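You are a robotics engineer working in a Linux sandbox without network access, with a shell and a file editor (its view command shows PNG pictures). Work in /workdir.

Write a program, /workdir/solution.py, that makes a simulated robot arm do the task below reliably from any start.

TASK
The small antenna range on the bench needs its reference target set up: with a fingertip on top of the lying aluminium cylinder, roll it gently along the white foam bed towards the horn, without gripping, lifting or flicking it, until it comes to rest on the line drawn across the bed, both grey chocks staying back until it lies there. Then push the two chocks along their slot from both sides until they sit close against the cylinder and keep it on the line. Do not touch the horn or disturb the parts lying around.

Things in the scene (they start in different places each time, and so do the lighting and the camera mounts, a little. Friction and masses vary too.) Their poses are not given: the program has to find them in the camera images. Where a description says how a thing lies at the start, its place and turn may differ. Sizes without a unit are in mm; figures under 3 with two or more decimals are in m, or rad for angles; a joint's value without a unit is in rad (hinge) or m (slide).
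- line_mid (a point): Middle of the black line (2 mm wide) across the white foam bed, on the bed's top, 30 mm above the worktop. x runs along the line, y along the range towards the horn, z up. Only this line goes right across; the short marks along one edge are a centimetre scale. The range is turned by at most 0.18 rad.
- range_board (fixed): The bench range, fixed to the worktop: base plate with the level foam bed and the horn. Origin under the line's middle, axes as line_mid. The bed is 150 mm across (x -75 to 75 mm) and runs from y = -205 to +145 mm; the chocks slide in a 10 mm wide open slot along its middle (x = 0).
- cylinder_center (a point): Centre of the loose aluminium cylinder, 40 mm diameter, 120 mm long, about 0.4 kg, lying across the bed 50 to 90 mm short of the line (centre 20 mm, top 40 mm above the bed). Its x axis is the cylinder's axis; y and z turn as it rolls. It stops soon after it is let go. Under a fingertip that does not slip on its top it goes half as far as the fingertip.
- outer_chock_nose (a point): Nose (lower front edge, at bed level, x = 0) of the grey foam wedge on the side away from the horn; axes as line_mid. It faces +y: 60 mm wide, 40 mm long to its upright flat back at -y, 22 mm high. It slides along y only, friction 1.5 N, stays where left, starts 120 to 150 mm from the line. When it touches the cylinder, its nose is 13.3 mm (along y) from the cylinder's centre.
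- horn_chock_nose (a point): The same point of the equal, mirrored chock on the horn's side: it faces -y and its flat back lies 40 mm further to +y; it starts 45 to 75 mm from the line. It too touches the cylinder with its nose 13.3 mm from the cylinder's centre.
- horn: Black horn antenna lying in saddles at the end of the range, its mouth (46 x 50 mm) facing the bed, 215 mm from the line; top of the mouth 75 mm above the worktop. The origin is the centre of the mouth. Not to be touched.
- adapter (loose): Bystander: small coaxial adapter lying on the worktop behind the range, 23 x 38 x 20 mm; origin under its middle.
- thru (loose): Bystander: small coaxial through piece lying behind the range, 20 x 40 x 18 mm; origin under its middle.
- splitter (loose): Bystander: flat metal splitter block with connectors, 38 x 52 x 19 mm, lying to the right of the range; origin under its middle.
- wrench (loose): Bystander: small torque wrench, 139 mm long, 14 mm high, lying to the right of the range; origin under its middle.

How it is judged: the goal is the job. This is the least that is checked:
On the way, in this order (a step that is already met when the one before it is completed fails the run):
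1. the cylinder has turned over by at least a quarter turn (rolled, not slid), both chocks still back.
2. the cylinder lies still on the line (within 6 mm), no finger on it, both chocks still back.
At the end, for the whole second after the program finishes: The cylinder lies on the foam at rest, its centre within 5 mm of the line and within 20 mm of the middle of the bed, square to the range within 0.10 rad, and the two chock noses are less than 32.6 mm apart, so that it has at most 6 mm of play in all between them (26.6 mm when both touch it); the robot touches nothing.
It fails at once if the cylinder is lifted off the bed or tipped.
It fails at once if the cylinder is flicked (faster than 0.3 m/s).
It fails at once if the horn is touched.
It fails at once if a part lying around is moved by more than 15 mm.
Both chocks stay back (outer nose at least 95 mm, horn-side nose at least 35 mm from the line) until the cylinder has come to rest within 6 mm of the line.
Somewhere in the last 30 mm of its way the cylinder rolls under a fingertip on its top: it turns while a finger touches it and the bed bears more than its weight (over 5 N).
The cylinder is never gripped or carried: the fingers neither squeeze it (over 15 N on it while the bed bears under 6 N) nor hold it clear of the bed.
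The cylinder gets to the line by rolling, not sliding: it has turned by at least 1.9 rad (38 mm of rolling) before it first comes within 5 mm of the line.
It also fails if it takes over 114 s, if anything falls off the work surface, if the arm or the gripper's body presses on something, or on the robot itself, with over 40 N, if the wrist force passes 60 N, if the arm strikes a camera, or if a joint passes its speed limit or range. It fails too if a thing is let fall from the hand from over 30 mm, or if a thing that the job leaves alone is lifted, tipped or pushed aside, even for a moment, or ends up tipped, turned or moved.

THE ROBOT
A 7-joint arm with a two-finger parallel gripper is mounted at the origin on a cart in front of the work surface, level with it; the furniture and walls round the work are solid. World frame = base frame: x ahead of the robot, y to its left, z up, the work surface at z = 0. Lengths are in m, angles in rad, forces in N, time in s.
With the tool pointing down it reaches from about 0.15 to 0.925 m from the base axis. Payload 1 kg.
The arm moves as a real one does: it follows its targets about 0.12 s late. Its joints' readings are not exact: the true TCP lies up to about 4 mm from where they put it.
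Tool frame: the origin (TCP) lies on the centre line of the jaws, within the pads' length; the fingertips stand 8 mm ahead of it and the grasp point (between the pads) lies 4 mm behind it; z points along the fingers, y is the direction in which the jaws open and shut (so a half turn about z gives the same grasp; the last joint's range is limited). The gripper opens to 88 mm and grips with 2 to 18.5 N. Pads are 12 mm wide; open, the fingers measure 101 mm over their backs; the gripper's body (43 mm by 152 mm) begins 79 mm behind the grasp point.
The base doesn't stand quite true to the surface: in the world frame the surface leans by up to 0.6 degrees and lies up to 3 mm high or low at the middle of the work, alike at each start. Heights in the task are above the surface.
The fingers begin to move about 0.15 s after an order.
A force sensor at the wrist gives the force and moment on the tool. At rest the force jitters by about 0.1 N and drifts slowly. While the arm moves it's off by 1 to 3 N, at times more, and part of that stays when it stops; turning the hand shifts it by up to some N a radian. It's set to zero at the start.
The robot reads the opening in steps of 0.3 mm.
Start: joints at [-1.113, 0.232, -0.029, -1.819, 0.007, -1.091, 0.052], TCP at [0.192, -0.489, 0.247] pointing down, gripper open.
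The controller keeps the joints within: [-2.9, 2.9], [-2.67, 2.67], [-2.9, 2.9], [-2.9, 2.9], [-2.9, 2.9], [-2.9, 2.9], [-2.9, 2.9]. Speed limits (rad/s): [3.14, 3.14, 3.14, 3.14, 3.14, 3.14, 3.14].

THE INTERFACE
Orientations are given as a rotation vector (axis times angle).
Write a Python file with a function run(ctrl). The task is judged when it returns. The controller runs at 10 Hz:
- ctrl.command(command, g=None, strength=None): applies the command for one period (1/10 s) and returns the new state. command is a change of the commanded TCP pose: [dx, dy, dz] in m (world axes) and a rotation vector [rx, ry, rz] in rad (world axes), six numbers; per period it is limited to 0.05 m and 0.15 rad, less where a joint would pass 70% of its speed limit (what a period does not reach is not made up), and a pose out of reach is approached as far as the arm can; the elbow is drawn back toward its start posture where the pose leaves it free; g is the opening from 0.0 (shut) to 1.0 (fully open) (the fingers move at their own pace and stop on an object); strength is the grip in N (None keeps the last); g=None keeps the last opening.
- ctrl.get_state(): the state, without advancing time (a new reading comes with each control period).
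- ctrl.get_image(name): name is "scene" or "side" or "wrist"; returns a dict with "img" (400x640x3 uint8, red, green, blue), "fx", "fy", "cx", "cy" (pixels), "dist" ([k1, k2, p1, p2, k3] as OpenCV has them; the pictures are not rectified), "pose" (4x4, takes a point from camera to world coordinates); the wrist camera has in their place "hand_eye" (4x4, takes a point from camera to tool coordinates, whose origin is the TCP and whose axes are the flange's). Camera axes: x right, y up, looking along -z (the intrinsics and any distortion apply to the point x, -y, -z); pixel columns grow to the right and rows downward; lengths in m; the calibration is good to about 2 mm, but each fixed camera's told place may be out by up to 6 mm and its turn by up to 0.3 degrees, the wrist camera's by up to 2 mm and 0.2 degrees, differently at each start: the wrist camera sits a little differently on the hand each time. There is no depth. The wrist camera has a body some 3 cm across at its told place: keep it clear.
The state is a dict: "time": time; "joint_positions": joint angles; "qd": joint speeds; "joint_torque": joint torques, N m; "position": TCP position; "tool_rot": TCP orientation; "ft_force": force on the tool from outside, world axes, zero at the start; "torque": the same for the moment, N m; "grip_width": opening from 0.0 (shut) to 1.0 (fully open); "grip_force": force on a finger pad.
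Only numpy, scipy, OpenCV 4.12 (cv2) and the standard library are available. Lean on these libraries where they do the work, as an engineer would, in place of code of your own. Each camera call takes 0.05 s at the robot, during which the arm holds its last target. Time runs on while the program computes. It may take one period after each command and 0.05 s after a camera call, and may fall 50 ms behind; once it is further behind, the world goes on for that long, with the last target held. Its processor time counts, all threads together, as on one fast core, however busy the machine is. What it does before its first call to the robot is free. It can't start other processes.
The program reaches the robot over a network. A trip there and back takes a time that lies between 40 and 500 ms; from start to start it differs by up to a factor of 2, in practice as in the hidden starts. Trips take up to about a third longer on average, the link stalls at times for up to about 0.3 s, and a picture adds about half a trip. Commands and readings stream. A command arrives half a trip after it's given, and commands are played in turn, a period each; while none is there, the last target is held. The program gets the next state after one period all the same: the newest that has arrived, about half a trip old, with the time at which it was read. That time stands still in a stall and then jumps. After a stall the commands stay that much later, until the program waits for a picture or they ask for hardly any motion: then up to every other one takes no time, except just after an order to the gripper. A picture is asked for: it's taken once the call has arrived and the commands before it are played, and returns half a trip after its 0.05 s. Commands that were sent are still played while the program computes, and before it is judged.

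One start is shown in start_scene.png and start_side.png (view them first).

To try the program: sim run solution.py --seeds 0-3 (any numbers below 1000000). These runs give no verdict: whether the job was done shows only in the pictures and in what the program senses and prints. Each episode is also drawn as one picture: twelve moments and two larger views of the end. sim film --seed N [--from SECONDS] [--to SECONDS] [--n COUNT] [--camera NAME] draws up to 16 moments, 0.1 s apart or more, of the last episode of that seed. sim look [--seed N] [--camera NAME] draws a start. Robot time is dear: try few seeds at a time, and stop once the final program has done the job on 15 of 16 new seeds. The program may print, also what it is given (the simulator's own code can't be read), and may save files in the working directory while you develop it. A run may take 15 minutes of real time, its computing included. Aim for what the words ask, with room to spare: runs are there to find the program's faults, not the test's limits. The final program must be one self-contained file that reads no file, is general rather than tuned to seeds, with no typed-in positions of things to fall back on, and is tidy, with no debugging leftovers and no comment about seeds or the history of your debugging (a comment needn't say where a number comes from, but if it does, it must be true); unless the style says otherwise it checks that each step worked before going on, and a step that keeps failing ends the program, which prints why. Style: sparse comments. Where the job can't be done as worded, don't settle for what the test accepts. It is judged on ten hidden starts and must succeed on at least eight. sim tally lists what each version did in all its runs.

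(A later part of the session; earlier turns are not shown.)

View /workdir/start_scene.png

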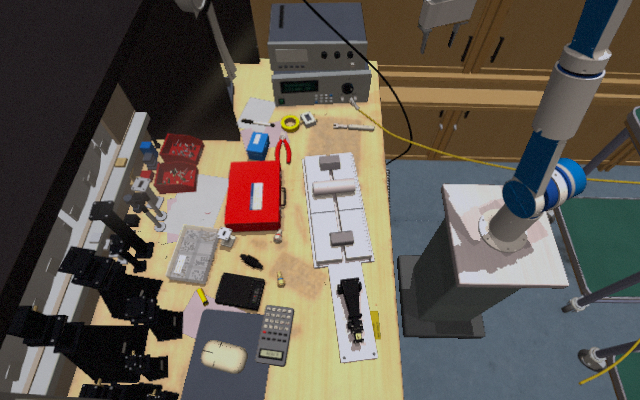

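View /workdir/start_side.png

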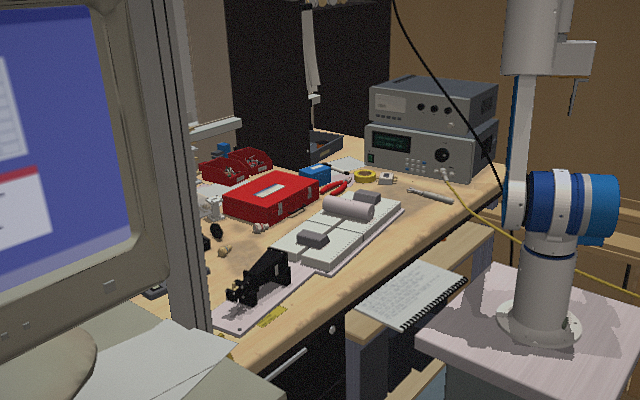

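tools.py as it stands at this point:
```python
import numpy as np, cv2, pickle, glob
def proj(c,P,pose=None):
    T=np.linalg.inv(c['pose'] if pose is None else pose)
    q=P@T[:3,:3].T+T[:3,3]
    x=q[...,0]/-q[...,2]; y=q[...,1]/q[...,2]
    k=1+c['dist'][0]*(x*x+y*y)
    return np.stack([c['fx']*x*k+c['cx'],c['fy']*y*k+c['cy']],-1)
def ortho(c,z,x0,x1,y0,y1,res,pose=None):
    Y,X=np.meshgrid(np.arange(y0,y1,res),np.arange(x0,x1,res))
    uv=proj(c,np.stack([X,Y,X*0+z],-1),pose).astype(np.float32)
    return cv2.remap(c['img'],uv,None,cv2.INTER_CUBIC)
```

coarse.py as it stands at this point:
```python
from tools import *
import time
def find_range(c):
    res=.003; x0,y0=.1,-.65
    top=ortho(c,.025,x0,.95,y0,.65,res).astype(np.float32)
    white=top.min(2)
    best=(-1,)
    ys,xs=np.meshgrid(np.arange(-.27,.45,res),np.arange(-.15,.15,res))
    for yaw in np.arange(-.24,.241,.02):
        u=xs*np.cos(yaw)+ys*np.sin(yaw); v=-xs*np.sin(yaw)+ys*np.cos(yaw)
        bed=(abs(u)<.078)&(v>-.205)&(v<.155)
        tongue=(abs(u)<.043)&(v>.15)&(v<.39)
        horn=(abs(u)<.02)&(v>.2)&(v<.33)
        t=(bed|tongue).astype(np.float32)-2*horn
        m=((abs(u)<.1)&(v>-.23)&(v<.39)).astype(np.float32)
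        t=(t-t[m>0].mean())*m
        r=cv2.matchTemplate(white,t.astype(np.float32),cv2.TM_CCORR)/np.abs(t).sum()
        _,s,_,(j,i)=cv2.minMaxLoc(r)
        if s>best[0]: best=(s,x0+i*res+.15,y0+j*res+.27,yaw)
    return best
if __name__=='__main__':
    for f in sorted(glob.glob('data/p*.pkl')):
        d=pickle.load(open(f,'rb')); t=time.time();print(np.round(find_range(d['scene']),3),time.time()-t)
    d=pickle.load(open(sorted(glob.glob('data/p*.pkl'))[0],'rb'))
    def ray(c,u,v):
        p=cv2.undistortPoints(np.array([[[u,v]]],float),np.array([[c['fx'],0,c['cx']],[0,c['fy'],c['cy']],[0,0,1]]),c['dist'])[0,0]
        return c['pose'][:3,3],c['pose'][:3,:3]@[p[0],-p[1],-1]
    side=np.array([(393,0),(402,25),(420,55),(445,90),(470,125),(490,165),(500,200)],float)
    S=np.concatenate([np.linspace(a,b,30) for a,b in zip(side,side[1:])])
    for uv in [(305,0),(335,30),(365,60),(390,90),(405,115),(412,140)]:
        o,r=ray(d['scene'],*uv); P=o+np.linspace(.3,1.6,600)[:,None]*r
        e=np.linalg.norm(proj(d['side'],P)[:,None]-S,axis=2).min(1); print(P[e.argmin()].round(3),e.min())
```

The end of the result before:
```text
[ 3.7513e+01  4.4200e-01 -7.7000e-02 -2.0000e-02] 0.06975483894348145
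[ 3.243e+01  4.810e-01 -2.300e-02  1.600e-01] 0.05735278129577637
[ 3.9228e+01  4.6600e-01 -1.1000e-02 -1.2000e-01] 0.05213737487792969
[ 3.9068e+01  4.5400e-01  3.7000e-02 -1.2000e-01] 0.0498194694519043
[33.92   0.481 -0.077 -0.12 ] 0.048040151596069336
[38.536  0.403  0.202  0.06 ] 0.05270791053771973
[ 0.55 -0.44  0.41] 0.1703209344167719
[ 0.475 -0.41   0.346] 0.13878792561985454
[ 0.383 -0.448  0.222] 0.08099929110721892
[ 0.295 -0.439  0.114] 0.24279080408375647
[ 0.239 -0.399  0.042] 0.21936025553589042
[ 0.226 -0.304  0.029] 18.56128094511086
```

```bash
cd /workdir; sed -i 's/white=top.min(2)/white=np.clip(top.min(2)-2*np.ptp(top,axis=2),0,None)/' coarse.py; python3 coarse.py | head -6
cat > probe2.py <<'E'
import numpy as np, cv2, pickle, time
from scipy.spatial.transform import Rotation as Rot
E
sed -n '2,$p' tools.py >> probe2.py; sed -n '3,/return best/p' coarse.py >> probe2.py
cat >> probe2.py <<'E'
class Arm:
    def __init__(s,ctrl):
        s.c=ctrl; s.s=ctrl.get_state(); s.p=s.s['position'].copy(); s.R=Rot.from_rotvec(s.s['tool_rot']); s.log=[]
    def step(s,p,R=None,g=None):
        R=s.R if R is None else R
        s.s=s.c.command(np.r_[p-s.p,(R*s.R.inv()).as_rotvec()],g=g); s.p=np.array(p); s.R=R
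        s.log.append((s.p.copy(),s.s))
    def move(s,p,R=None,v=.15,g=None):
        R=s.R if R is None else R
        p0,R0=s.p,s.R; w=(R*R0.inv()).as_rotvec()
        n=int(max(np.linalg.norm(p-p0)/v,np.linalg.norm(w)/.6)*15)+2
        for k in range(1,n+1):
            a=(1-np.cos(np.pi*k/n))/2
            s.step(p0+a*(p-p0),Rot.from_rotvec(a*w)*R0,g)
    def hold(s,n):
        for _ in range(n): s.step(s.p)
def run(ctrl):
    a=Arm(ctrl); sc=ctrl.get_image('scene')
    _,x,y,yaw=find_range(sc); print(x,y,yaw)
    B=Rot.from_euler('z',yaw); O=np.array([x,y,.03])
    R=B*Rot.from_matrix(np.array([[0,-1,0],[-1,0,0],[0,0,-1.]]).T)
    out=[]
    def look():
        a.hold(4); im=ctrl.get_image('wrist'); a.hold(1); out.append((im,a.s)); print(a.s['time'],(a.s['position']-a.p)*1e3,(Rot.from_rotvec(a.s['tool_rot'])*a.R.inv()).as_rotvec(),a.s['ft_force'],a.s['joint_positions'].round(2))
    for q in [(0,-.04,.2),(0,-.04,.12),(0,.03,.12),(0,-.07,.06),(0,0,.06),(0,.06,.06)]:
        a.move(O+B.apply(q),R,g=0); look()
    pickle.dump((out,O,yaw,a.log),open('data/q%d.pkl'%(time.time()*1000),'wb'))
E
sim run probe2.py --seeds 4-5
python3 -c "
from tools import *
for k,f in enumerate(sorted(glob.glob('data/q*.pkl'))):
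    o=[i['img'] for i,s in pickle.load(open(f,'rb'))[0]]
    cv2.imwrite('pics/q%d.png'%k,np.vstack([np.hstack(o[i:i+2]) for i in (0,2,4)])[...,::-1])
"
```

View /workdir/pics/q0.png

View /workdir/pics/q1.png

```text
[ 7.3324e+01  4.4200e-01 -7.7000e-02 -2.0000e-02] 0.06940197944641113
[ 5.7354e+01  4.8100e-01 -2.0000e-02  1.6000e-01] 0.056134700775146484
[ 7.2567e+01  4.6600e-01 -8.0000e-03 -1.2000e-01] 0.05491518974304199
[ 7.5313e+01  4.5400e-01  3.7000e-02 -1.2000e-01] 0.05765533447265625
[76.924  0.478 -0.08  -0.12 ] 0.056626319885253906
[ 7.8315e+01  4.8400e-01  2.2000e-02 -2.0000e-02] 0.057875871658325195
seed 4: ran (15.91 s)
  peaks (forces smoothed over 0.04 s; joint_speed as a share of its limit): {'wrist_N': 0.31, 'joint_speed': 0.16}
  printed:
    0.478 -0.08000000000000002 -0.12000000000000005
    5.85 [ 0.12289547 -0.51423851  0.37709777] [-0.00116945  0.00028715 -0.00019348] [-0.13691296  0.39695249  0.10939313] [-0.26  0.17  0.09 -1.94 -0.02 -1.04  1.52]
    7.65 [-0.52997929 -0.35377408  0.01611409] [-9.80706895e-04  1.28472913e-03  7.03121662e-05] [ 0.08897658  0.42168332 -0.01756154] [-0.21  0.27  0.03 -2.02 -0.01 -0.85  1.52]
    9.225 [-0.23557922 -0.49881957  0.59047263] [-1.17456423e-03 -2.50894307e-05 -1.84248607e-04] [0.17529275 0.05703646 0.31610188] [-0.06  0.27  0.02 -2.03 -0.01 -0.85  1.66]
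    11.2667 [-0.38847481 -0.65609877  0.20566992] [-0.00094696  0.0008519  -0.00055856] [0.01253561 0.41945943 0.0804961 ] [-0.22  0.38 -0.03 -2.04  0.02 -0.72  1.43]
    12.8667 [ 0.08011394 -0.31432115  0.45049841] [-9.87178289e-04  1.33619703e-04  5.22162062e-05] [0.04245291 0.21706533 0.12898105] [-0.08  0.37 -0.03 -2.06  0.01 -0.71  1.58]
    14.45 [ 0.23950778 -0.34298099  0.78718901] [-9.67144278e-04 -6.02458384e-04  4.03653848e-05] [-0.08683744  0.18776081  0.01591678] [ 0.04  0.37 -0.02 -2.06  0.01 -0.71  1.7 ]
seed 5: ran (17.44 s)
  peaks (forces smoothed over 0.04 s; joint_speed as a share of its limit): {'wrist_N': 0.37, 'joint_speed': 0.15}
  printed:
    0.484 0.02200000000000002 -0.0200000000000001
    6.9833 [ 0.13178239 -0.50068162  0.37923303] [-0.00120453  0.0001604  -0.00011038] [ 0.29176738 -0.17138541 -0.22382679] [-0.07  0.16  0.11 -1.95 -0.02 -1.04  1.64]
    8.8417 [-0.50675489 -0.51666374  0.02196963] [-1.23573600e-03  1.14867112e-03  2.61172963e-05] [0.35438809 0.02138697 0.01529076] [-0.01  0.26  0.04 -2.03 -0.02 -0.85  1.63]
    10.4917 [ 0.16158888 -0.52246825  0.37962019] [-0.00119424  0.00013995 -0.0002124 ] [ 0.27574036  0.02519785 -0.08777266] [ 0.14  0.27  0.03 -2.02 -0.01 -0.85  1.77]
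    12.6333 [-0.03631817 -1.08809095  0.35145511] [-0.00114163  0.00025013 -0.00118452] [ 0.32980283 -0.02466533 -0.01735751] [-0.01  0.37 -0.03 -2.06  0.02 -0.71  1.54]
    14.35 [ 0.19915929 -0.331963    0.74363843] [-9.32908647e-04 -6.01351060e-04  7.86579241e-05] [ 0.36893672  0.0033464  -0.18944641] [ 0.13  0.37 -0.02 -2.06  0.01 -0.71  1.69]
    15.9917 [ 0.1465778  -0.37602263  0.3647785 ] [-1.06106962e-03  1.54078114e-04  3.97211191e-05] [ 0.15778671 -0.14018469 -0.00361496] [ 0.25  0.38 -0.02 -2.05  0.01 -0.72  1.81]
seed 4 drawn, picture: /workdir/pics/film_8_4.png
seed 5 drawn, picture: /workdir/pics/film_8_5.png
2 run
```

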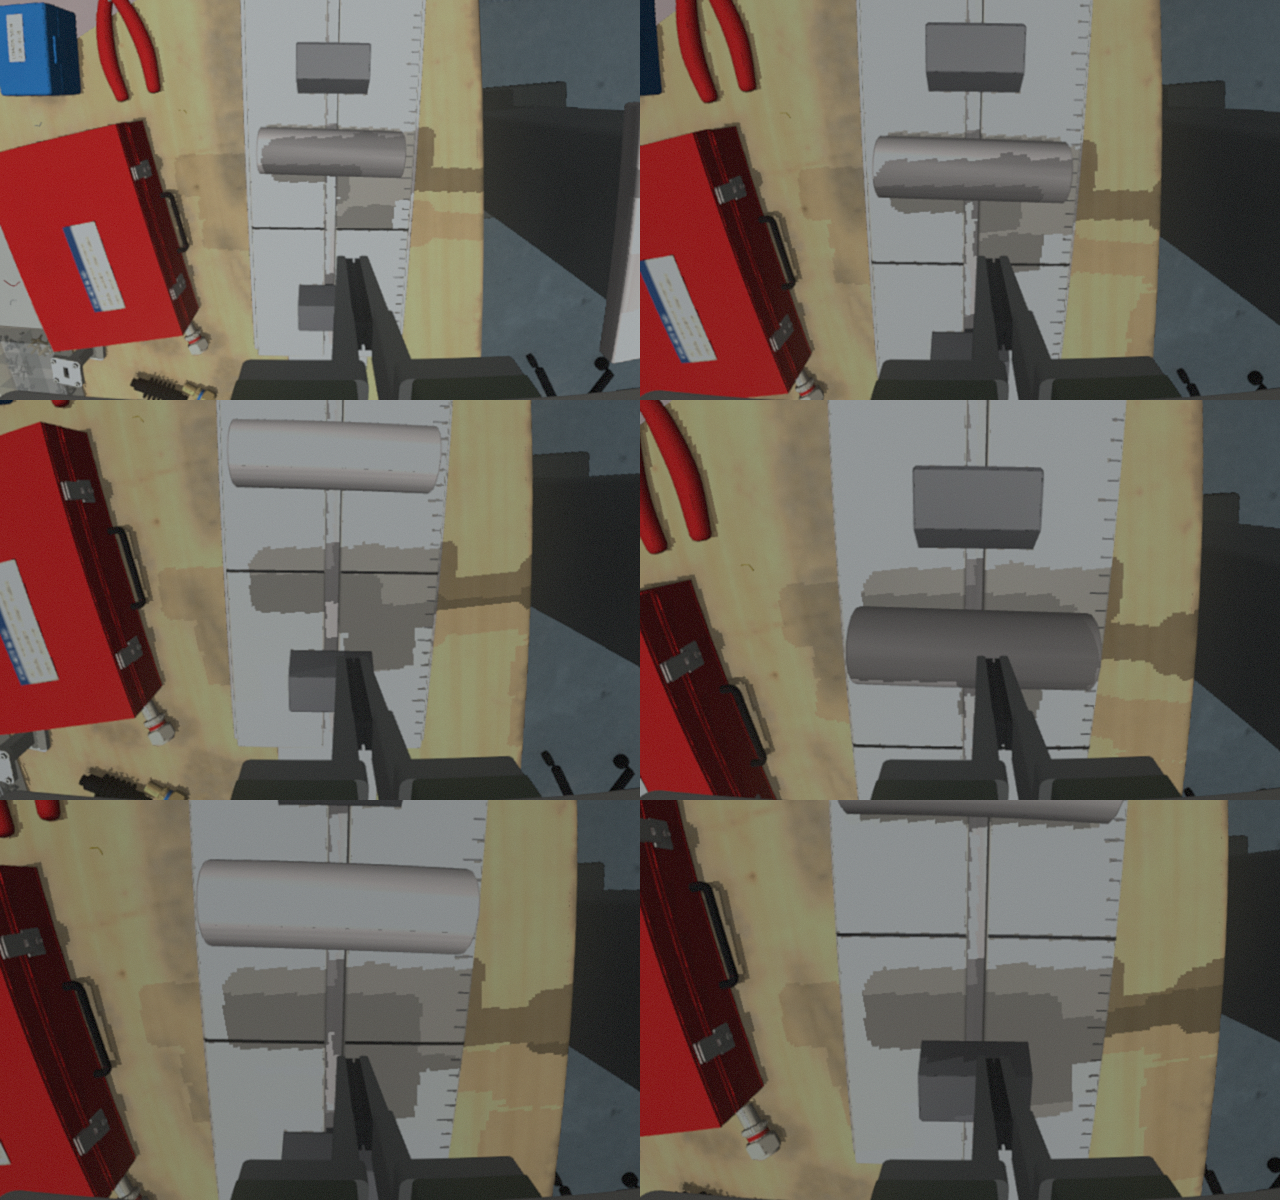

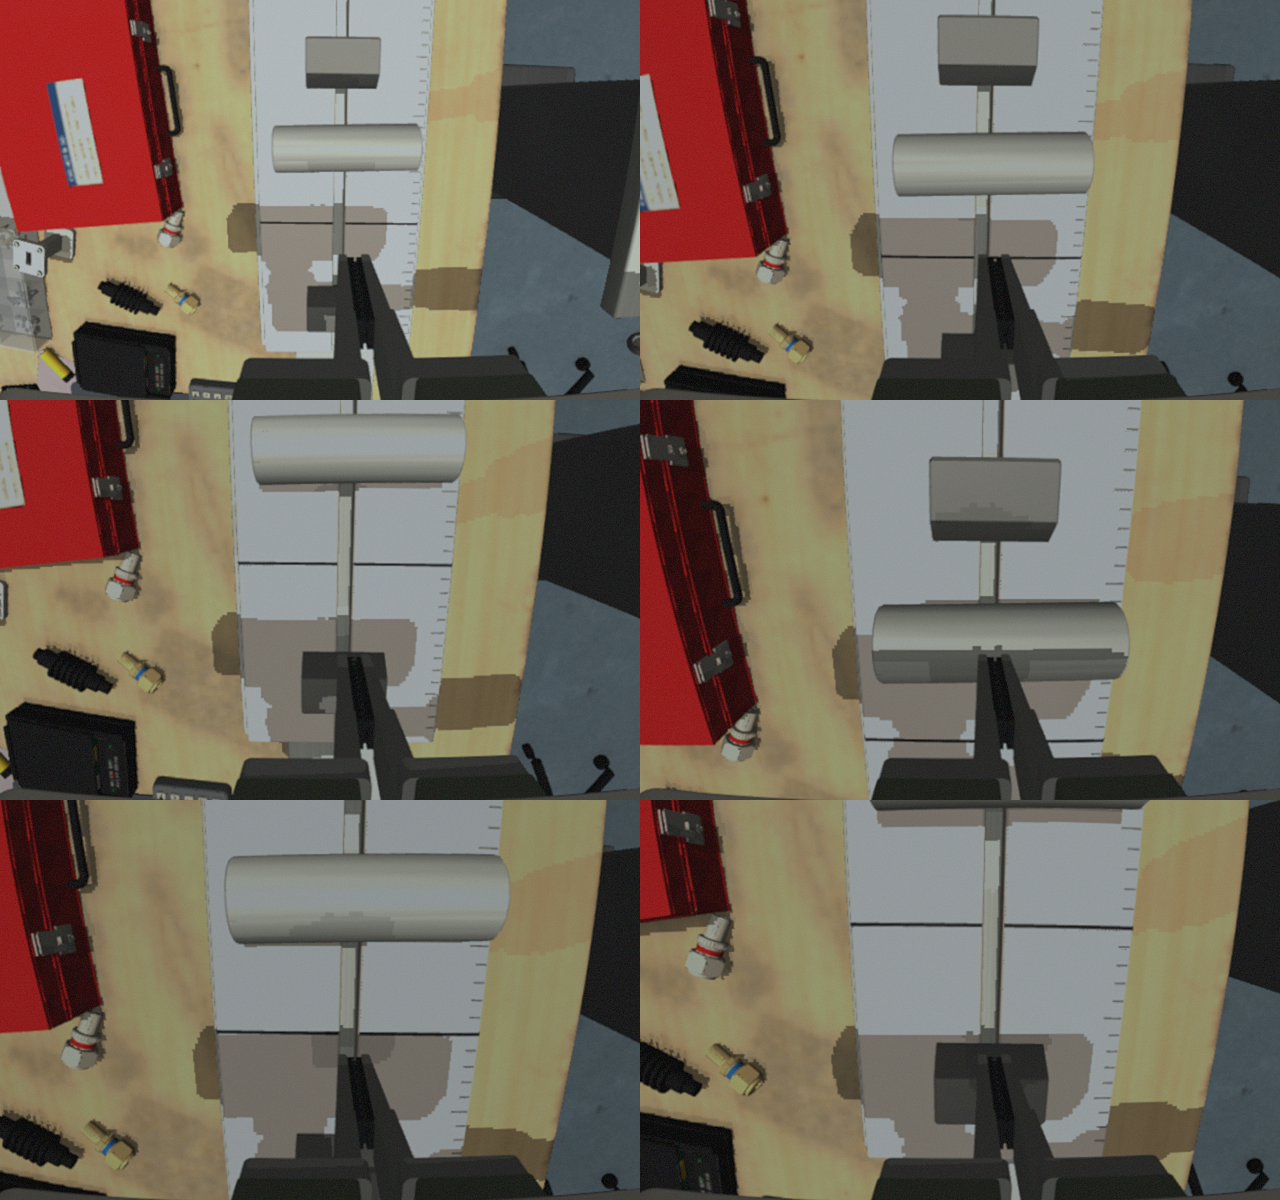

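```bash
cd /workdir; cat > vis.py <<'E'
import cv2
import numpy as np
from scipy.spatial.transform import Rotation as Rot

BED_HEIGHT = 0.030
RADIUS = 0.020
HALF_LENGTH = 0.060
CHOCK_LENGTH, CHOCK_HEIGHT, CHOCK_HALF_WIDTH = 0.040, 0.022, 0.030
CHOCK_SLOPE = 0.0092

def rigid(rotation, position):
    pose = np.eye(4)
    pose[:3, :3], pose[:3, 3] = rotation.as_matrix(), position
    return pose

def xyz(x, y, z):
    return np.stack(np.broadcast_arrays(x, y, z), -1)

def project(shot, pose, points):
    q = (points - pose[:3, 3]) @ pose[:3, :3]
    x, y = -q[..., 0] / q[..., 2], q[..., 1] / q[..., 2]
    r2 = x * x + y * y
    k1, k2, _, _, k3 = shot["dist"]
    gain = 1 + r2 * (k1 + r2 * (k2 + r2 * k3))
    return np.stack([shot["fx"] * x * gain + shot["cx"], shot["fy"] * y * gain + shot["cy"]], -1)

def sample(image, pixels):
    grid = pixels.reshape(-1, pixels.shape[-2], 2).astype(np.float32)
    return cv2.remap(image, grid, None, cv2.INTER_LINEAR).reshape(pixels.shape[:-1] + image.shape[2:])

def whiteness(rgb):
    rgb = rgb.astype(np.float32)
    return np.clip(rgb.min(-1) - 2 * np.ptp(rgb, axis=-1), 0, None)

class View:
    def __init__(self, shot, tool):
        self.shot, self.world = shot, tool @ shot["hand_eye"]
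        self.log = cv2.GaussianBlur(np.log(shot["img"].astype(np.float32) + 10), None, 0.6)
        free = np.ones(self.log.shape[:2], np.uint8)
        for lo, hi in (((-.008, -.010, .010), (.010, .018, -.06)),):
            pass
        fingers = np.array([(x*a, y*b, z) for a, b, z in ((.008,.008,.009),(.012,.016,-.055)) for x in (-1,1) for y in (-1,1)])
        cv2.fillConvexPoly(free, cv2.convexHull(project(shot, shot["hand_eye"], fingers).astype(np.int32)), 0)
        free[350:] = 0
        self.free = free
        self.du = cv2.Sobel(self.log, -1, 1, 0, scale=1/8) * free[..., None]
        self.dv = cv2.Sobel(self.log, -1, 0, 1, scale=1/8) * free[..., None]

    def place(self, board):
        self.pose = np.linalg.inv(board) @ self.world
        self.eye = self.pose[:3, 3]
        return self

    def pixels(self, points):
        return project(self.shot, self.pose, points)

    def edge(self, curve, run=6):
        uv = self.pixels(curve)
        t = np.gradient(uv, axis=-2)
        t /= np.linalg.norm(t, axis=-1, keepdims=True)
        g = sample(self.dv, uv) * t[..., :1] - sample(self.du, uv) * t[..., 1:]
        g = np.linalg.norm(g.reshape(g.shape[:-2] + (-1, run, 3)).mean(-2), axis=-1)
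        return np.sqrt(g).mean(-1)

    def stripe(self, y, yaw):
        x = np.r_[np.linspace(-.062, -.012, 20), np.linspace(.012, .062, 20)]
        a, b, c = (sample(self.log, self.pixels(xyz(x, y + yaw * x + d, 0.))).mean(-1) for d in (-.0028, 0, .0028))
        return np.clip((a+c)/2 - abs(a-c)/2 - b, 0, None).mean(-1)

def cyl_curves(eye, x, y, yaw):
    dy, dz = eye[1] - y - yaw * (eye[0] - x), eye[2] - RADIUS
    mid, half = np.arctan2(dy, dz), np.arccos(RADIUS / np.hypot(dy, dz))
    def surface(s, angle):
        r = RADIUS * np.sin(angle)
        return xyz(x + s - yaw * r, y + yaw * s + r, RADIUS * (1 + np.cos(angle)))
    s = np.linspace(-.056, .056, 48); a = np.linspace(-1, 1, 18)
    return [surface(s, mid + k * half) for k in (-1, 1)], [surface(k * HALF_LENGTH, mid + a * half) for k in (-1, 1)]

def cyl_score(v, x, y, yaw):
    sides, ends = cyl_curves(v.eye, x, y, yaw)
    return np.sqrt(v.edge(sides[0]) * v.edge(sides[1]))

def cyl_ends(v, x, y, yaw):
    sides, ends = cyl_curves(v.eye, x, y, yaw)
    return v.edge(ends[0], 3) + v.edge(ends[1], 3)

def chock_curves(nose, side):
    x = np.linspace(-.027, .027, 30)
    return [xyz(x, nose + side * d, z) for d, z in ((CHOCK_LENGTH, CHOCK_HEIGHT), (CHOCK_SLOPE, CHOCK_HEIGHT), (0, 0.))]

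def search(score, centre, span, step):
    centre, span, step = (np.array(a, float) for a in (centre, span, step))
    for _ in range(2):
        axes = [np.arange(c - s, c + s + d / 2, d) for c, s, d in zip(centre, span, step)]
        grid = np.stack(np.meshgrid(*axes, indexing="ij"), -1).reshape(-1, len(axes))
        values = score(*grid.T[..., None])
        centre, span, step = grid[values.argmax()], step, step / 5
    return centre, values.max()
E
cat > t1.py <<'E'
from vis import *
import pickle,glob,time
import matplotlib; matplotlib.use('Agg'); import matplotlib.pyplot as plt
E
python3 -c "import matplotlib" ; cat > t1.py <<'E'
from vis import *
import pickle,glob,time
for k,f in enumerate(sorted(glob.glob('data/q*.pkl'))):
    out,O,yaw,log=pickle.load(open(f,'rb'))
    V=[View(i,rigid(Rot.from_rotvec(s['tool_rot']),s['position'])) for i,s in out]
    for dz in (-.004,0,.004):
      B=rigid(Rot.from_euler('z',yaw),O+[0,0,dz]); print('dz',dz)
      ims=[]
      for v in V:
        v.place(B);t=time.time()
        l,ls=search(v.stripe,(0,0),(.02,.05),(.0006,.008))
        c,cs=search(lambda y,w:cyl_score(v,0,y,w),(-.07,0),(.04,.1),(.0005,.008))
        x,xs=search(lambda x:cyl_ends(v,x,*c),(0,),(.02,),(.0005,))
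        print((l*1e3).round(1),round(ls,2),(c*1e3).round(1),round(cs,2),(x*1e3).round(1),round(xs,2),round(time.time()-t,2))
        im=v.shot['img'].copy(); im[v.free==0,2]=120
        a,b=cyl_curves(v.eye,x[0],*c)
        for cu in a+b:
            for u in v.pixels(cu)[::3]: cv2.circle(im,tuple(np.round(u).astype(int)),0,(255,0,0))
        ims.append(im)
      if dz==0: cv2.imwrite('pics/q%d.png'%k,np.vstack([np.hstack(ims[i:i+2]) for i in (0,2,4)])[...,::-1])
    v=V[3]; v.place(rigid(Rot.from_euler('z',yaw),O))
    cv2.imwrite('pics/z%d.png'%k,cv2.resize(v.shot['img'][40:330,190:510,::-1],None,fx=3,fy=3,interpolation=cv2.INTER_CUBIC)*np.float32(1.4))
cv2.imwrite('pics/z.png',np.hstack([cv2.imread('pics/z%d.png'%k) for k in (0,1)]))
E
python3 t1.py
```

View /workdir/pics/z.png

View /workdir/pics/q0.png

```text
dz -0.004
[ 10.7 -10. ] 0.58 [-65.4 -31.2] 0.5 [6.1] 0.69 0.07
[ 10.5 -10. ] 0.62 [-65.6 -31.2] 0.47 [5.] 0.74 0.06
[  9.9 -10. ] 0.69 [-65.7 -31.2] 0.53 [5.5] 0.64 0.06
[ 10.6 -10. ] 0.63 [-65.4 -31.2] 0.44 [5.9] 0.91 0.06
[  9.6 -11.6] 0.81 [-66.6 -32.8] 0.53 [4.7] 0.66 0.06
[  9.  -11.6] 0.95 [-29.7  29.6] 0.11 [6.] 0.3 0.07
dz 0
[  9.3 -10. ] 0.58 [-66.  -32.8] 0.51 [5.9] 0.65 0.06
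[  8.6 -10. ] 0.63 [-66.3 -32.8] 0.48 [3.8] 0.58 0.06
[  9.2 -11.6] 0.69 [-65.3 -31.2] 0.49 [4.9] 0.46 0.06
[  7.6 -10. ] 0.63 [-67.  -32.8] 0.42 [4.7] 0.62 0.06
[  8.  -13.2] 0.81 [-66.6 -32.8] 0.49 [3.4] 0.48 0.06
[  8.6 -11.6] 0.94 [-29.9   2.4] 0.11 [5.4] 0.38 0.06
dz 0.004
[  7.8 -10. ] 0.59 [-66.6 -32.8] 0.5 [-1.3] 0.57 0.06
[  6.8 -10. ] 0.64 [-67.2 -31.2] 0.44 [2.9] 0.66 0.06
[  8.3 -11.6] 0.69 [-64.8 -32.8] 0.39 [8.6] 0.51 0.06
[  4.6 -10. ] 0.65 [-68.6 -39.2] 0.29 [3.2] 0.57 0.06
[  6.4 -13.2] 0.81 [-66.6 -45.6] 0.31 [8.2] 0.42 0.07
[  8.2 -11.6] 0.95 [-30.1  -4. ] 0.11 [4.] 0.34 0.07
dz -0.004
[ 5.1 -5.2] 0.65 [-69.1  18.4] 0.59 [-6.6] 0.75 0.06
[  5.1 -11.6] 0.69 [-69.3  16.8] 0.61 [-6.9] 0.81 0.05
[ 4.1 -8.4] 0.98 [-69.9  18.4] 0.5 [-7.8] 0.74 0.05
[  5.3 -11.6] 0.71 [-69.2  15.2] 0.44 [-6.8] 0.8 0.06
[  4.1 -11.6] 0.95 [-70.4  15.2] 0.47 [-7.9] 0.73 0.05
[  3.2 -10. ] 1.12 [-30.2  12. ] 0.14 [0.5] 0.33 0.05
dz 0
[ 3.8 -3.6] 0.65 [-69.6  16.8] 0.58 [-6.9] 0.73 0.05
[  3.3 -10. ] 0.7 [-70.   16.8] 0.59 [-7.1] 0.7 0.06
[ 3.4 -8.4] 0.98 [-69.4  15.2] 0.48 [-8.1] 0.6 0.05
[  2.4 -11.6] 0.73 [-70.8  15.2] 0.47 [-7.] 0.54 0.05
[  2.7 -11.6] 0.94 [-70.4  15.2] 0.54 [-8.] 0.5 0.05
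[  2.9 -10. ] 1.12 [-30.3  48.8] 0.12 [-0.8] 0.45 0.05
dz 0.004
[ 2.4 -2. ] 0.65 [-70.1  16.8] 0.55 [-7.9] 0.59 0.05
[  1.5 -10. ] 0.7 [-30.   -0.8] 0.55 [3.9] 0.45 0.05
[ 2.7 -8.4] 0.98 [-69.   16.8] 0.4 [-9.3] 0.47 0.05
[ -0.4 -13.2] 0.74 [-73.1  20. ] 0.38 [-2.4] 0.49 0.05
[  1.2 -10. ] 0.94 [-70.1  21.6] 0.46 [-9.] 0.39 0.05
[  2.6 -10. ] 1.12 [-29.5 -20. ] 0.11 [-2.] 0.32 0.05
Traceback (most recent call last):
  File "<string>", line 1, in <module>
    import matplotlib
ModuleNotFoundError: No module named 'matplotlib'
[ WARN:0@1.507] global loadsave.cpp:1063 imwrite_ Unsupported depth image for selected encoder is fallbacked to CV_8U.
```

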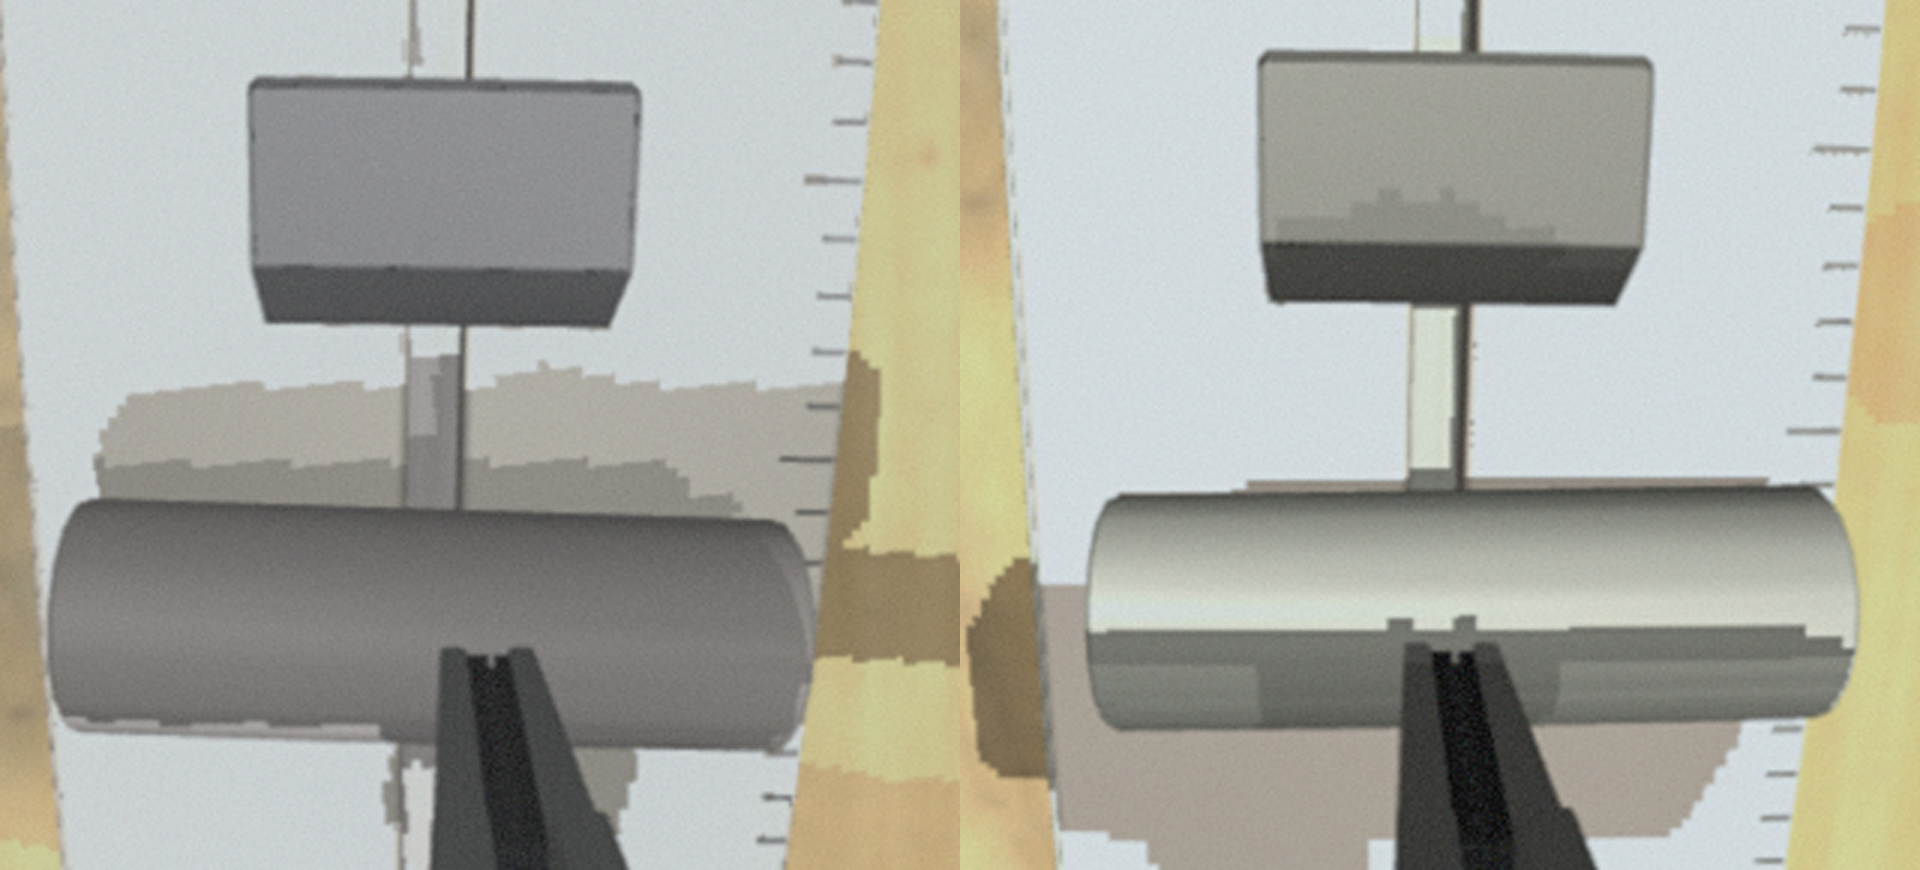

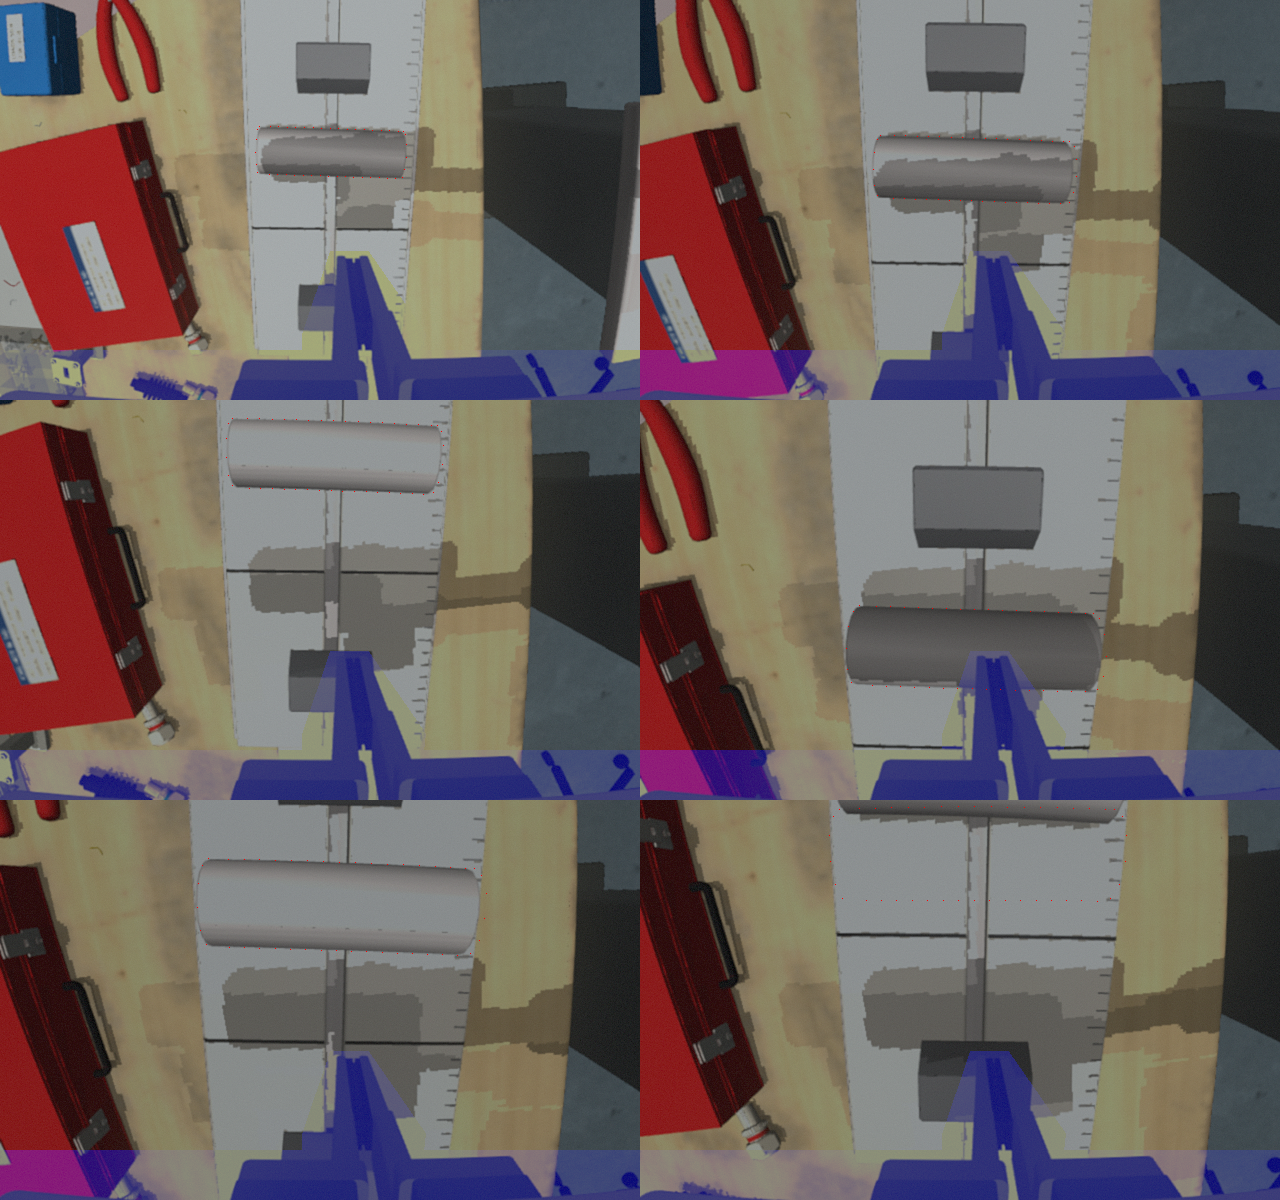

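```bash
cd /workdir; cat > t2.py <<'E'
from vis import *
import pickle,glob,time
from scipy.signal import find_peaks
for k,f in enumerate(sorted(glob.glob('data/q*.pkl'))):
    out,O,yaw,log=pickle.load(open(f,'rb'))
    V=[View(i,rigid(Rot.from_rotvec(s['tool_rot']),s['position'])) for i,s in out]
    for v in V[:5]:
        r=[]
        for dz in np.arange(-.01,.004,.001):
            v.place(rigid(Rot.from_euler('z',yaw-.01),O+[0,0,dz]))
            c,cs=search(lambda y,w:cyl_score(v,0,y,w),(-.07,0),(.01,.1),(.0005,.008))
            x,xs=search(lambda x:cyl_ends(v,x,*c),(0,),(.02,),(.0005,))
            r.append((cs,xs,dz))
        r=np.array(r); print('dz',r[r[:,0].argmax(),2].round(4),r[r[:,1].argmax(),2].round(4))
    for v in V:
        v.place(rigid(Rot.from_euler('z',yaw-.01),O+[0,0,-.004]))
        ys=np.arange(-.2,.13,.0001)
        for z in (.022,0):
            s=v.edge(xyz(np.linspace(-.022,.022,30),ys[:,None],z))
            p=[i for i in find_peaks(s,height=.2,prominence=.03)[0] if ys[i]<-.105 or ys[i]>.04]
            print(z,[(float((ys[i]*1e3).round(1)),round(float(s[i]),2)) for i in p])
E
python3 t2.py
(cat vis.py; echo 'import pickle,time'; sed -n '/^def proj/,/^def run/p' probe2.py | head -n -1; cat <<'E'
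def run(ctrl):
    a=Arm(ctrl); sc=ctrl.get_image('scene')
    _,x,y,yaw=find_range(sc)
    B=Rot.from_euler('z',yaw); O=np.array([x,y,.027])
    R=B*Rot.from_matrix(np.array([[0,-1,0],[-1,0,0],[0,0,-1.]]).T)
    W=lambda *q:O+B.apply(q)
    def look(y):
        a.move(W(0,y,.1),R,g=0)
        a.hold(4); im=ctrl.get_image('wrist'); a.hold(1)
        v=View(im,rigid(Rot.from_rotvec(a.s['tool_rot']),a.s['position'])).place(rigid(B,O))
        c,cs=search(lambda y,w:cyl_score(v,0,y,w),(-.05,0),(.05,.1),(.0005,.008))
        print('cyl',c,cs); return c[0]
    def pr():
        print('%.2f'%a.s['time'],(B.inv().apply(a.p-O)*1e3).round(1),(B.inv().apply(a.s['position']-O)*1e3).round(2),B.inv().apply(a.s['ft_force']).round(2))
    c=look(-.02)
    a.move(W(0,c-.008,.056)); a.hold(3); f0=a.s['ft_force'][2]; z=.056
    while a.s['ft_force'][2]-f0<2 and z>.04:
        z-=.0003; a.step(W(0,c-.008,z)); pr()
    for i in range(8): a.hold(1); pr()
    for i in range(32): a.step(W(0,c-.008+.001*(i+1),z)); pr()
    for i in range(5): a.hold(1); pr()
    for i in range(10): z+=.0005; a.step(W(0,c+.024,z)); pr()
    look(-.02)
E
) > probe3.py; sim run probe3.py --seeds 4
```

```text
dz -0.0 -0.002
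dz -0.002 -0.003
dz -0.004 -0.004
dz -0.002 -0.004
dz -0.003 -0.004
0.022 [(-154.4, 0.57), (-152.3, 0.37), (-125.9, 0.53), (-114.4, 0.7)]
0 [(-157.3, 0.57), (-155.1, 0.37), (-126.9, 0.53), (-114.6, 0.7)]
0.022 [(-154.7, 0.61), (-153.1, 0.42), (-126.4, 0.52), (-114.6, 0.69)]
0 [(-158.7, 0.61), (-156.9, 0.42), (-127.8, 0.52), (-115.0, 0.7)]
0.022 [(50.8, 0.22), (60.1, 0.61)]
0 [(59.1, 0.24), (69.3, 0.61)]
0.022 [(-155.3, 0.61), (-153.7, 0.43), (-126.8, 0.5), (-117.8, 0.7)]
0 [(-157.0, 0.6), (-155.2, 0.43), (-125.0, 0.5), (-114.9, 0.71)]
0.022 [(-111.2, 0.67)]
0 [(-116.1, 0.67)]
0.022 [(60.3, 0.63)]
0 [(40.2, 0.23), (68.9, 0.63)]
dz -0.003 -0.002
dz -0.003 -0.003
dz -0.003 -0.003
dz -0.001 -0.003
dz -0.001 -0.002
0.022 [(-159.0, 0.59), (-156.9, 0.43), (-130.2, 0.64), (-118.5, 0.79)]
0 [(-162.2, 0.59), (-160.1, 0.43), (-131.5, 0.65), (-119.0, 0.79)]
0.022 [(-159.3, 0.57), (-157.7, 0.44), (-130.7, 0.63), (-118.6, 0.74)]
0 [(-163.6, 0.57), (-161.9, 0.44), (-132.4, 0.62), (-119.2, 0.74)]
0.022 [(60.2, 0.42)]
0 [(44.0, 0.29), (69.3, 0.42)]
0.022 [(-159.7, 0.6), (-158.2, 0.46), (-131.0, 0.57), (-121.7, 0.78)]
0 [(-161.9, 0.6), (-160.1, 0.46), (-129.6, 0.57), (-119.3, 0.77)]
0.022 []
0 []
0.022 [(56.3, 0.4), (61.2, 0.71)]
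0 [(64.5, 0.39), (70.0, 0.7)]
seed 4: ran (18.01 s)
  peaks (forces smoothed over 0.04 s; joint_speed as a share of its limit): {'wrist_N': 13.82, 'joint_speed': 0.16}
  printed:
    cyl [-0.0659 -0.0312] 0.5203599495003198
    7.38 [ -0.  -73.9  55.7] [ -0.08 -74.67  56.41] [-0.04  0.34 -0.07]
    7.49 [ -0.  -73.9  55.4] [ -0.28 -75.08  56.4 ] [-0.03  0.39 -0.06]
    7.58 [ -0.  -73.9  55.1] [ -0.35 -74.93  56.24] [-0.15  0.42 -0.08]
    7.69 [ -0.  -73.9  54.8] [ -0.39 -74.67  55.86] [0.13 0.42 0.08]
    7.79 [ -0.  -73.9  54.5] [ -0.42 -74.48  55.49] [0.26 0.49 0.01]
    7.88 [ -0.  -73.9  54.2] [ -0.44 -74.36  55.17] [ 0.5   0.4  -0.01]
    7.99 [ -0.  -73.9  53.9] [ -0.23 -74.33  54.92] [-0.07  0.65 -0.1 ]
    8.09 [ -0.  -73.9  53.6] [  0.   -74.33  54.73] [ 0.01  0.45 -0.24]
    8.19 [ -0.  -73.9  53.3] [  0.09 -74.33  54.47] [-0.02  0.41 -0.08]
    8.30 [ -0.  -73.9  53. ] [  0.13 -74.34  54.17] [0.06 0.69 0.01]
    8.39 [ -0.  -73.9  52.7] [  0.16 -74.36  53.91] [-0.11  0.71 -0.17]
    8.48 [ -0.  -73.9  52.4] [  0.17 -74.36  53.63] [-0.25  0.46 -0.01]
    8.58 [ -0.  -73.9  52.1] [  0.17 -74.37  53.34] [-0.1   0.42 -0.06]
    8.68 [ -0.  -73.9  51.8] [  0.19 -74.37  53.07] [-0.09  0.34 -0.01]
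    8.79 [ -0.  -73.9  51.5] [  0.2  -74.37  52.72] [ 0.01  0.33 -0.03]
    8.89 [ -0.  -73.9  51.2] [  0.21 -74.38  52.43] [-0.23  0.36  0.06]
    8.99 [ -0.  -73.9  50.9] [  0.23 -74.37  52.14] [-0.05  0.36 -0.03]
    9.09 [ -0.  -73.9  50.6] [  0.25 -74.37  51.85] [0.05 0.27 0.16]
    9.19 [ -0.  -73.9  50.3] [  0.28 -74.38  51.57] [-0.09  0.21  0.09]
    9.30 [ -0.  -73.9  50. ] [  0.31 -74.38  51.25] [0.   0.3  0.07]
    9.38 [ -0.  -73.9  49.7] [  0.33 -74.4   51.02] [-0.16  0.32  0.48]
    9.49 [ -0.  -73.9  49.4] [  0.34 -74.51  50.83] [-0.26  0.3   1.65]
    9.59 [ -0.  -73.9  49.1] [  0.37 -74.65  50.69] [-0.79 -0.    2.81]
    9.68 [ -0.  -73.9  49.1] [  0.38 -74.78  50.56] [-0.79 -0.    4.13]
    9.78 [ -0.  -73.9  49.1] [  0.4  -74.96  50.4 ] [-1.3  -0.3   5.97]
    9.88 [ -0.  -73.9  49.1] [  0.42 -75.12  50.34] [-1.67 -0.38  6.53]
    9.98 [ -0.  -73.9  49.1] [  0.42 -75.19  50.32] [-1.45 -0.53  6.41]
    10.10 [ -0.  -73.9  49.1] [  0.41 -75.2   50.32] [-1.49 -0.21  6.39]
    10.20 [ -0.  -73.9  49.1] [  0.42 -75.2   50.32] [-1.63 -0.19  6.32]
    10.28 [ -0.  -73.9  49.1] [  0.42 -75.2   50.32] [-1.52 -0.34  6.43]
    10.38 [ -0.  -73.9  49.1] [  0.42 -75.2   50.32] [-1.56 -0.24  6.46]
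    10.50 [  0.  -72.9  49.1] [  0.42 -75.2   50.32] [-1.69 -0.41  6.26]
    10.59 [ -0.  -71.9  49.1] [  0.42 -75.21  50.32] [-1.7  -0.37  6.39]
    10.68 [ -0.  -70.9  49.1] [  0.43 -75.    50.33] [-1.84 -0.46  6.66]
    10.79 [  0.  -69.9  49.1] [  0.5  -74.24  50.35] [-2.51 -0.52  7.21]
    10.89 [ -0.  -68.9  49.1] [  0.56 -73.46  50.38] [-3.5  -0.41  8.49]
    11.00 [ -0.  -67.9  49.1] [  0.73 -72.59  50.41] [-2.86 -0.16  8.8 ]
    11.09 [  0.  -66.9  49.1] [  0.87 -71.73  50.44] [-3.34 -0.4   9.84]
    11.19 [  0.  -65.9  49.1] [  1.03 -70.82  50.47] [-3.62 -0.45 10.44]
    11.27 [ -0.  -64.9  49.1] [  1.07 -70.12  50.47] [-4.46 -0.21 11.69]
    11.36 [  0.  -63.9  49.1] [  1.18 -69.28  50.5 ] [-4.8  -0.31 12.52]
    11.49 [  0.  -62.9  49.1] [  1.18 -67.92  50.56] [-4.32 -0.04 12.42]
    11.58 [ -0.  -61.9  49.1] [  1.19 -66.92  50.6 ] [-4.66 -0.02 12.48]
    11.69 [ -0.  -60.9  49.1] [  1.2  -65.74  50.64] [-4.63  0.16 12.77]
    11.78 [  0.  -59.9  49.1] [  1.2  -64.76  50.66] [-4.44  0.05 12.88]
    11.89 [ -0.  -58.9  49.1] [  1.22 -63.59  50.69] [-4.72  0.15 13.26]
    11.99 [ -0.  -57.9  49.1] [  1.23 -62.51  50.71] [-4.35  0.21 13.17]
    12.08 [  0.  -56.9  49.1] [  1.23 -61.54  50.71] [-4.25  0.3  12.95]
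    12.19 [ -0.  -55.9  49.1] [  1.25 -60.43  50.71] [-4.54  0.49 13.05]
    12.28 [ -0.  -54.9  49.1] [  1.26 -59.59  50.72] [-4.31  0.57 13.04]
    12.39 [  0.  -53.9  49.1] [  1.28 -58.41  50.71] [-4.45  0.25 13.2 ]
    12.47 [  0.  -52.9  49.1] [  1.3  -57.57  50.71] [-4.43  0.32 13.09]
    12.59 [ -0.  -51.9  49.1] [  1.32 -56.45  50.71] [-4.39  0.53 13.  ]
    12.68 [  0.  -50.9  49.1] [  1.33 -55.54  50.71] [-4.03  0.47 12.84]
    12.78 [  0.  -49.9  49.1] [  1.35 -54.55  50.71] [-4.22  0.31 12.99]
    12.89 [ -0.  -48.9  49.1] [  1.38 -53.43  50.71] [-4.27  0.47 12.79]
    12.99 [  0.  -47.9  49.1] [  1.41 -52.39  50.69] [-4.08  0.43 12.82]
    13.10 [  0.  -46.9  49.1] [  1.43 -51.23  50.67] [-4.25  0.6  12.49]
    13.19 [ -0.  -45.9  49.1] [  1.46 -50.23  50.65] [-4.34  0.57 12.4 ]
    13.29 [ -0.  -44.9  49.1] [  1.48 -49.13  50.61] [-4.05  1.03 12.14]
    13.36 [  0.  -43.9  49.1] [  1.5  -48.39  50.59] [-4.29  0.8  12.08]
    13.49 [ -0.  -42.9  49.1] [  1.54 -46.89  50.52] [-3.88  0.85 11.77]
    13.58 [ -0.  -41.9  49.1] [  1.56 -45.86  50.47] [-3.8   1.15 11.35]
    13.69 [ -0.  -41.9  49.1] [  1.59 -44.62  50.4 ] [-3.54  1.31 10.98]
    13.78 [ -0.  -41.9  49.1] [  1.61 -43.68  50.33] [-3.57  1.11 10.45]
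    13.89 [ -0.  -41.9  49.1] [  1.62 -42.61  50.25] [-3.05  1.31 10.16]
    13.99 [ -0.  -41.9  49.1] [  1.63 -42.27  50.23] [-3.14  1.37 10.03]
    14.07 [ -0.  -41.9  49.1] [  1.63 -42.17  50.22] [-2.88  1.37  9.8 ]
    14.19 [ -0.  -41.9  49.6] [  1.63 -42.27  50.24] [-2.81  1.3   9.77]
    14.30 [ -0.  -41.9  50.1] [  1.62 -42.26  50.24] [-2.85  1.2   9.51]
    14.39 [ -0.  -41.9  50.6] [  1.61 -42.27  50.26] [-2.91  1.25  9.35]
    14.49 [ -0.  -41.9  51.1] [  1.61 -42.26  50.36] [-2.71  0.92  7.69]
    14.59 [ -0.  -41.9  51.6] [  1.56 -42.26  50.49] [-1.72  0.67  5.59]
    14.68 [ -0.  -41.9  52.1] [  1.51 -42.23  50.61] [-0.97  0.77  4.06]
    14.78 [ -0.  -41.9  52.6] [  1.42 -42.17  50.88] [0.11 0.16 1.35]
    14.88 [ -0.  -41.9  53.1] [  0.82 -42.17  51.21] [ 0.14  0.33 -0.32]
    14.99 [ -0.  -41.9  53.6] [  0.22 -42.29  51.89] [-0.13  0.3  -0.01]
    15.08 [ -0.  -41.9  54.1] [ 3.000e-02 -4.232e+01  5.252e+01] [-0.06  0.05 -0.05]
    cyl [-0.0492 -0.0312] 0.45439100477353633
seed 4 drawn, picture: /workdir/pics/film_9_4.png
1 run
```

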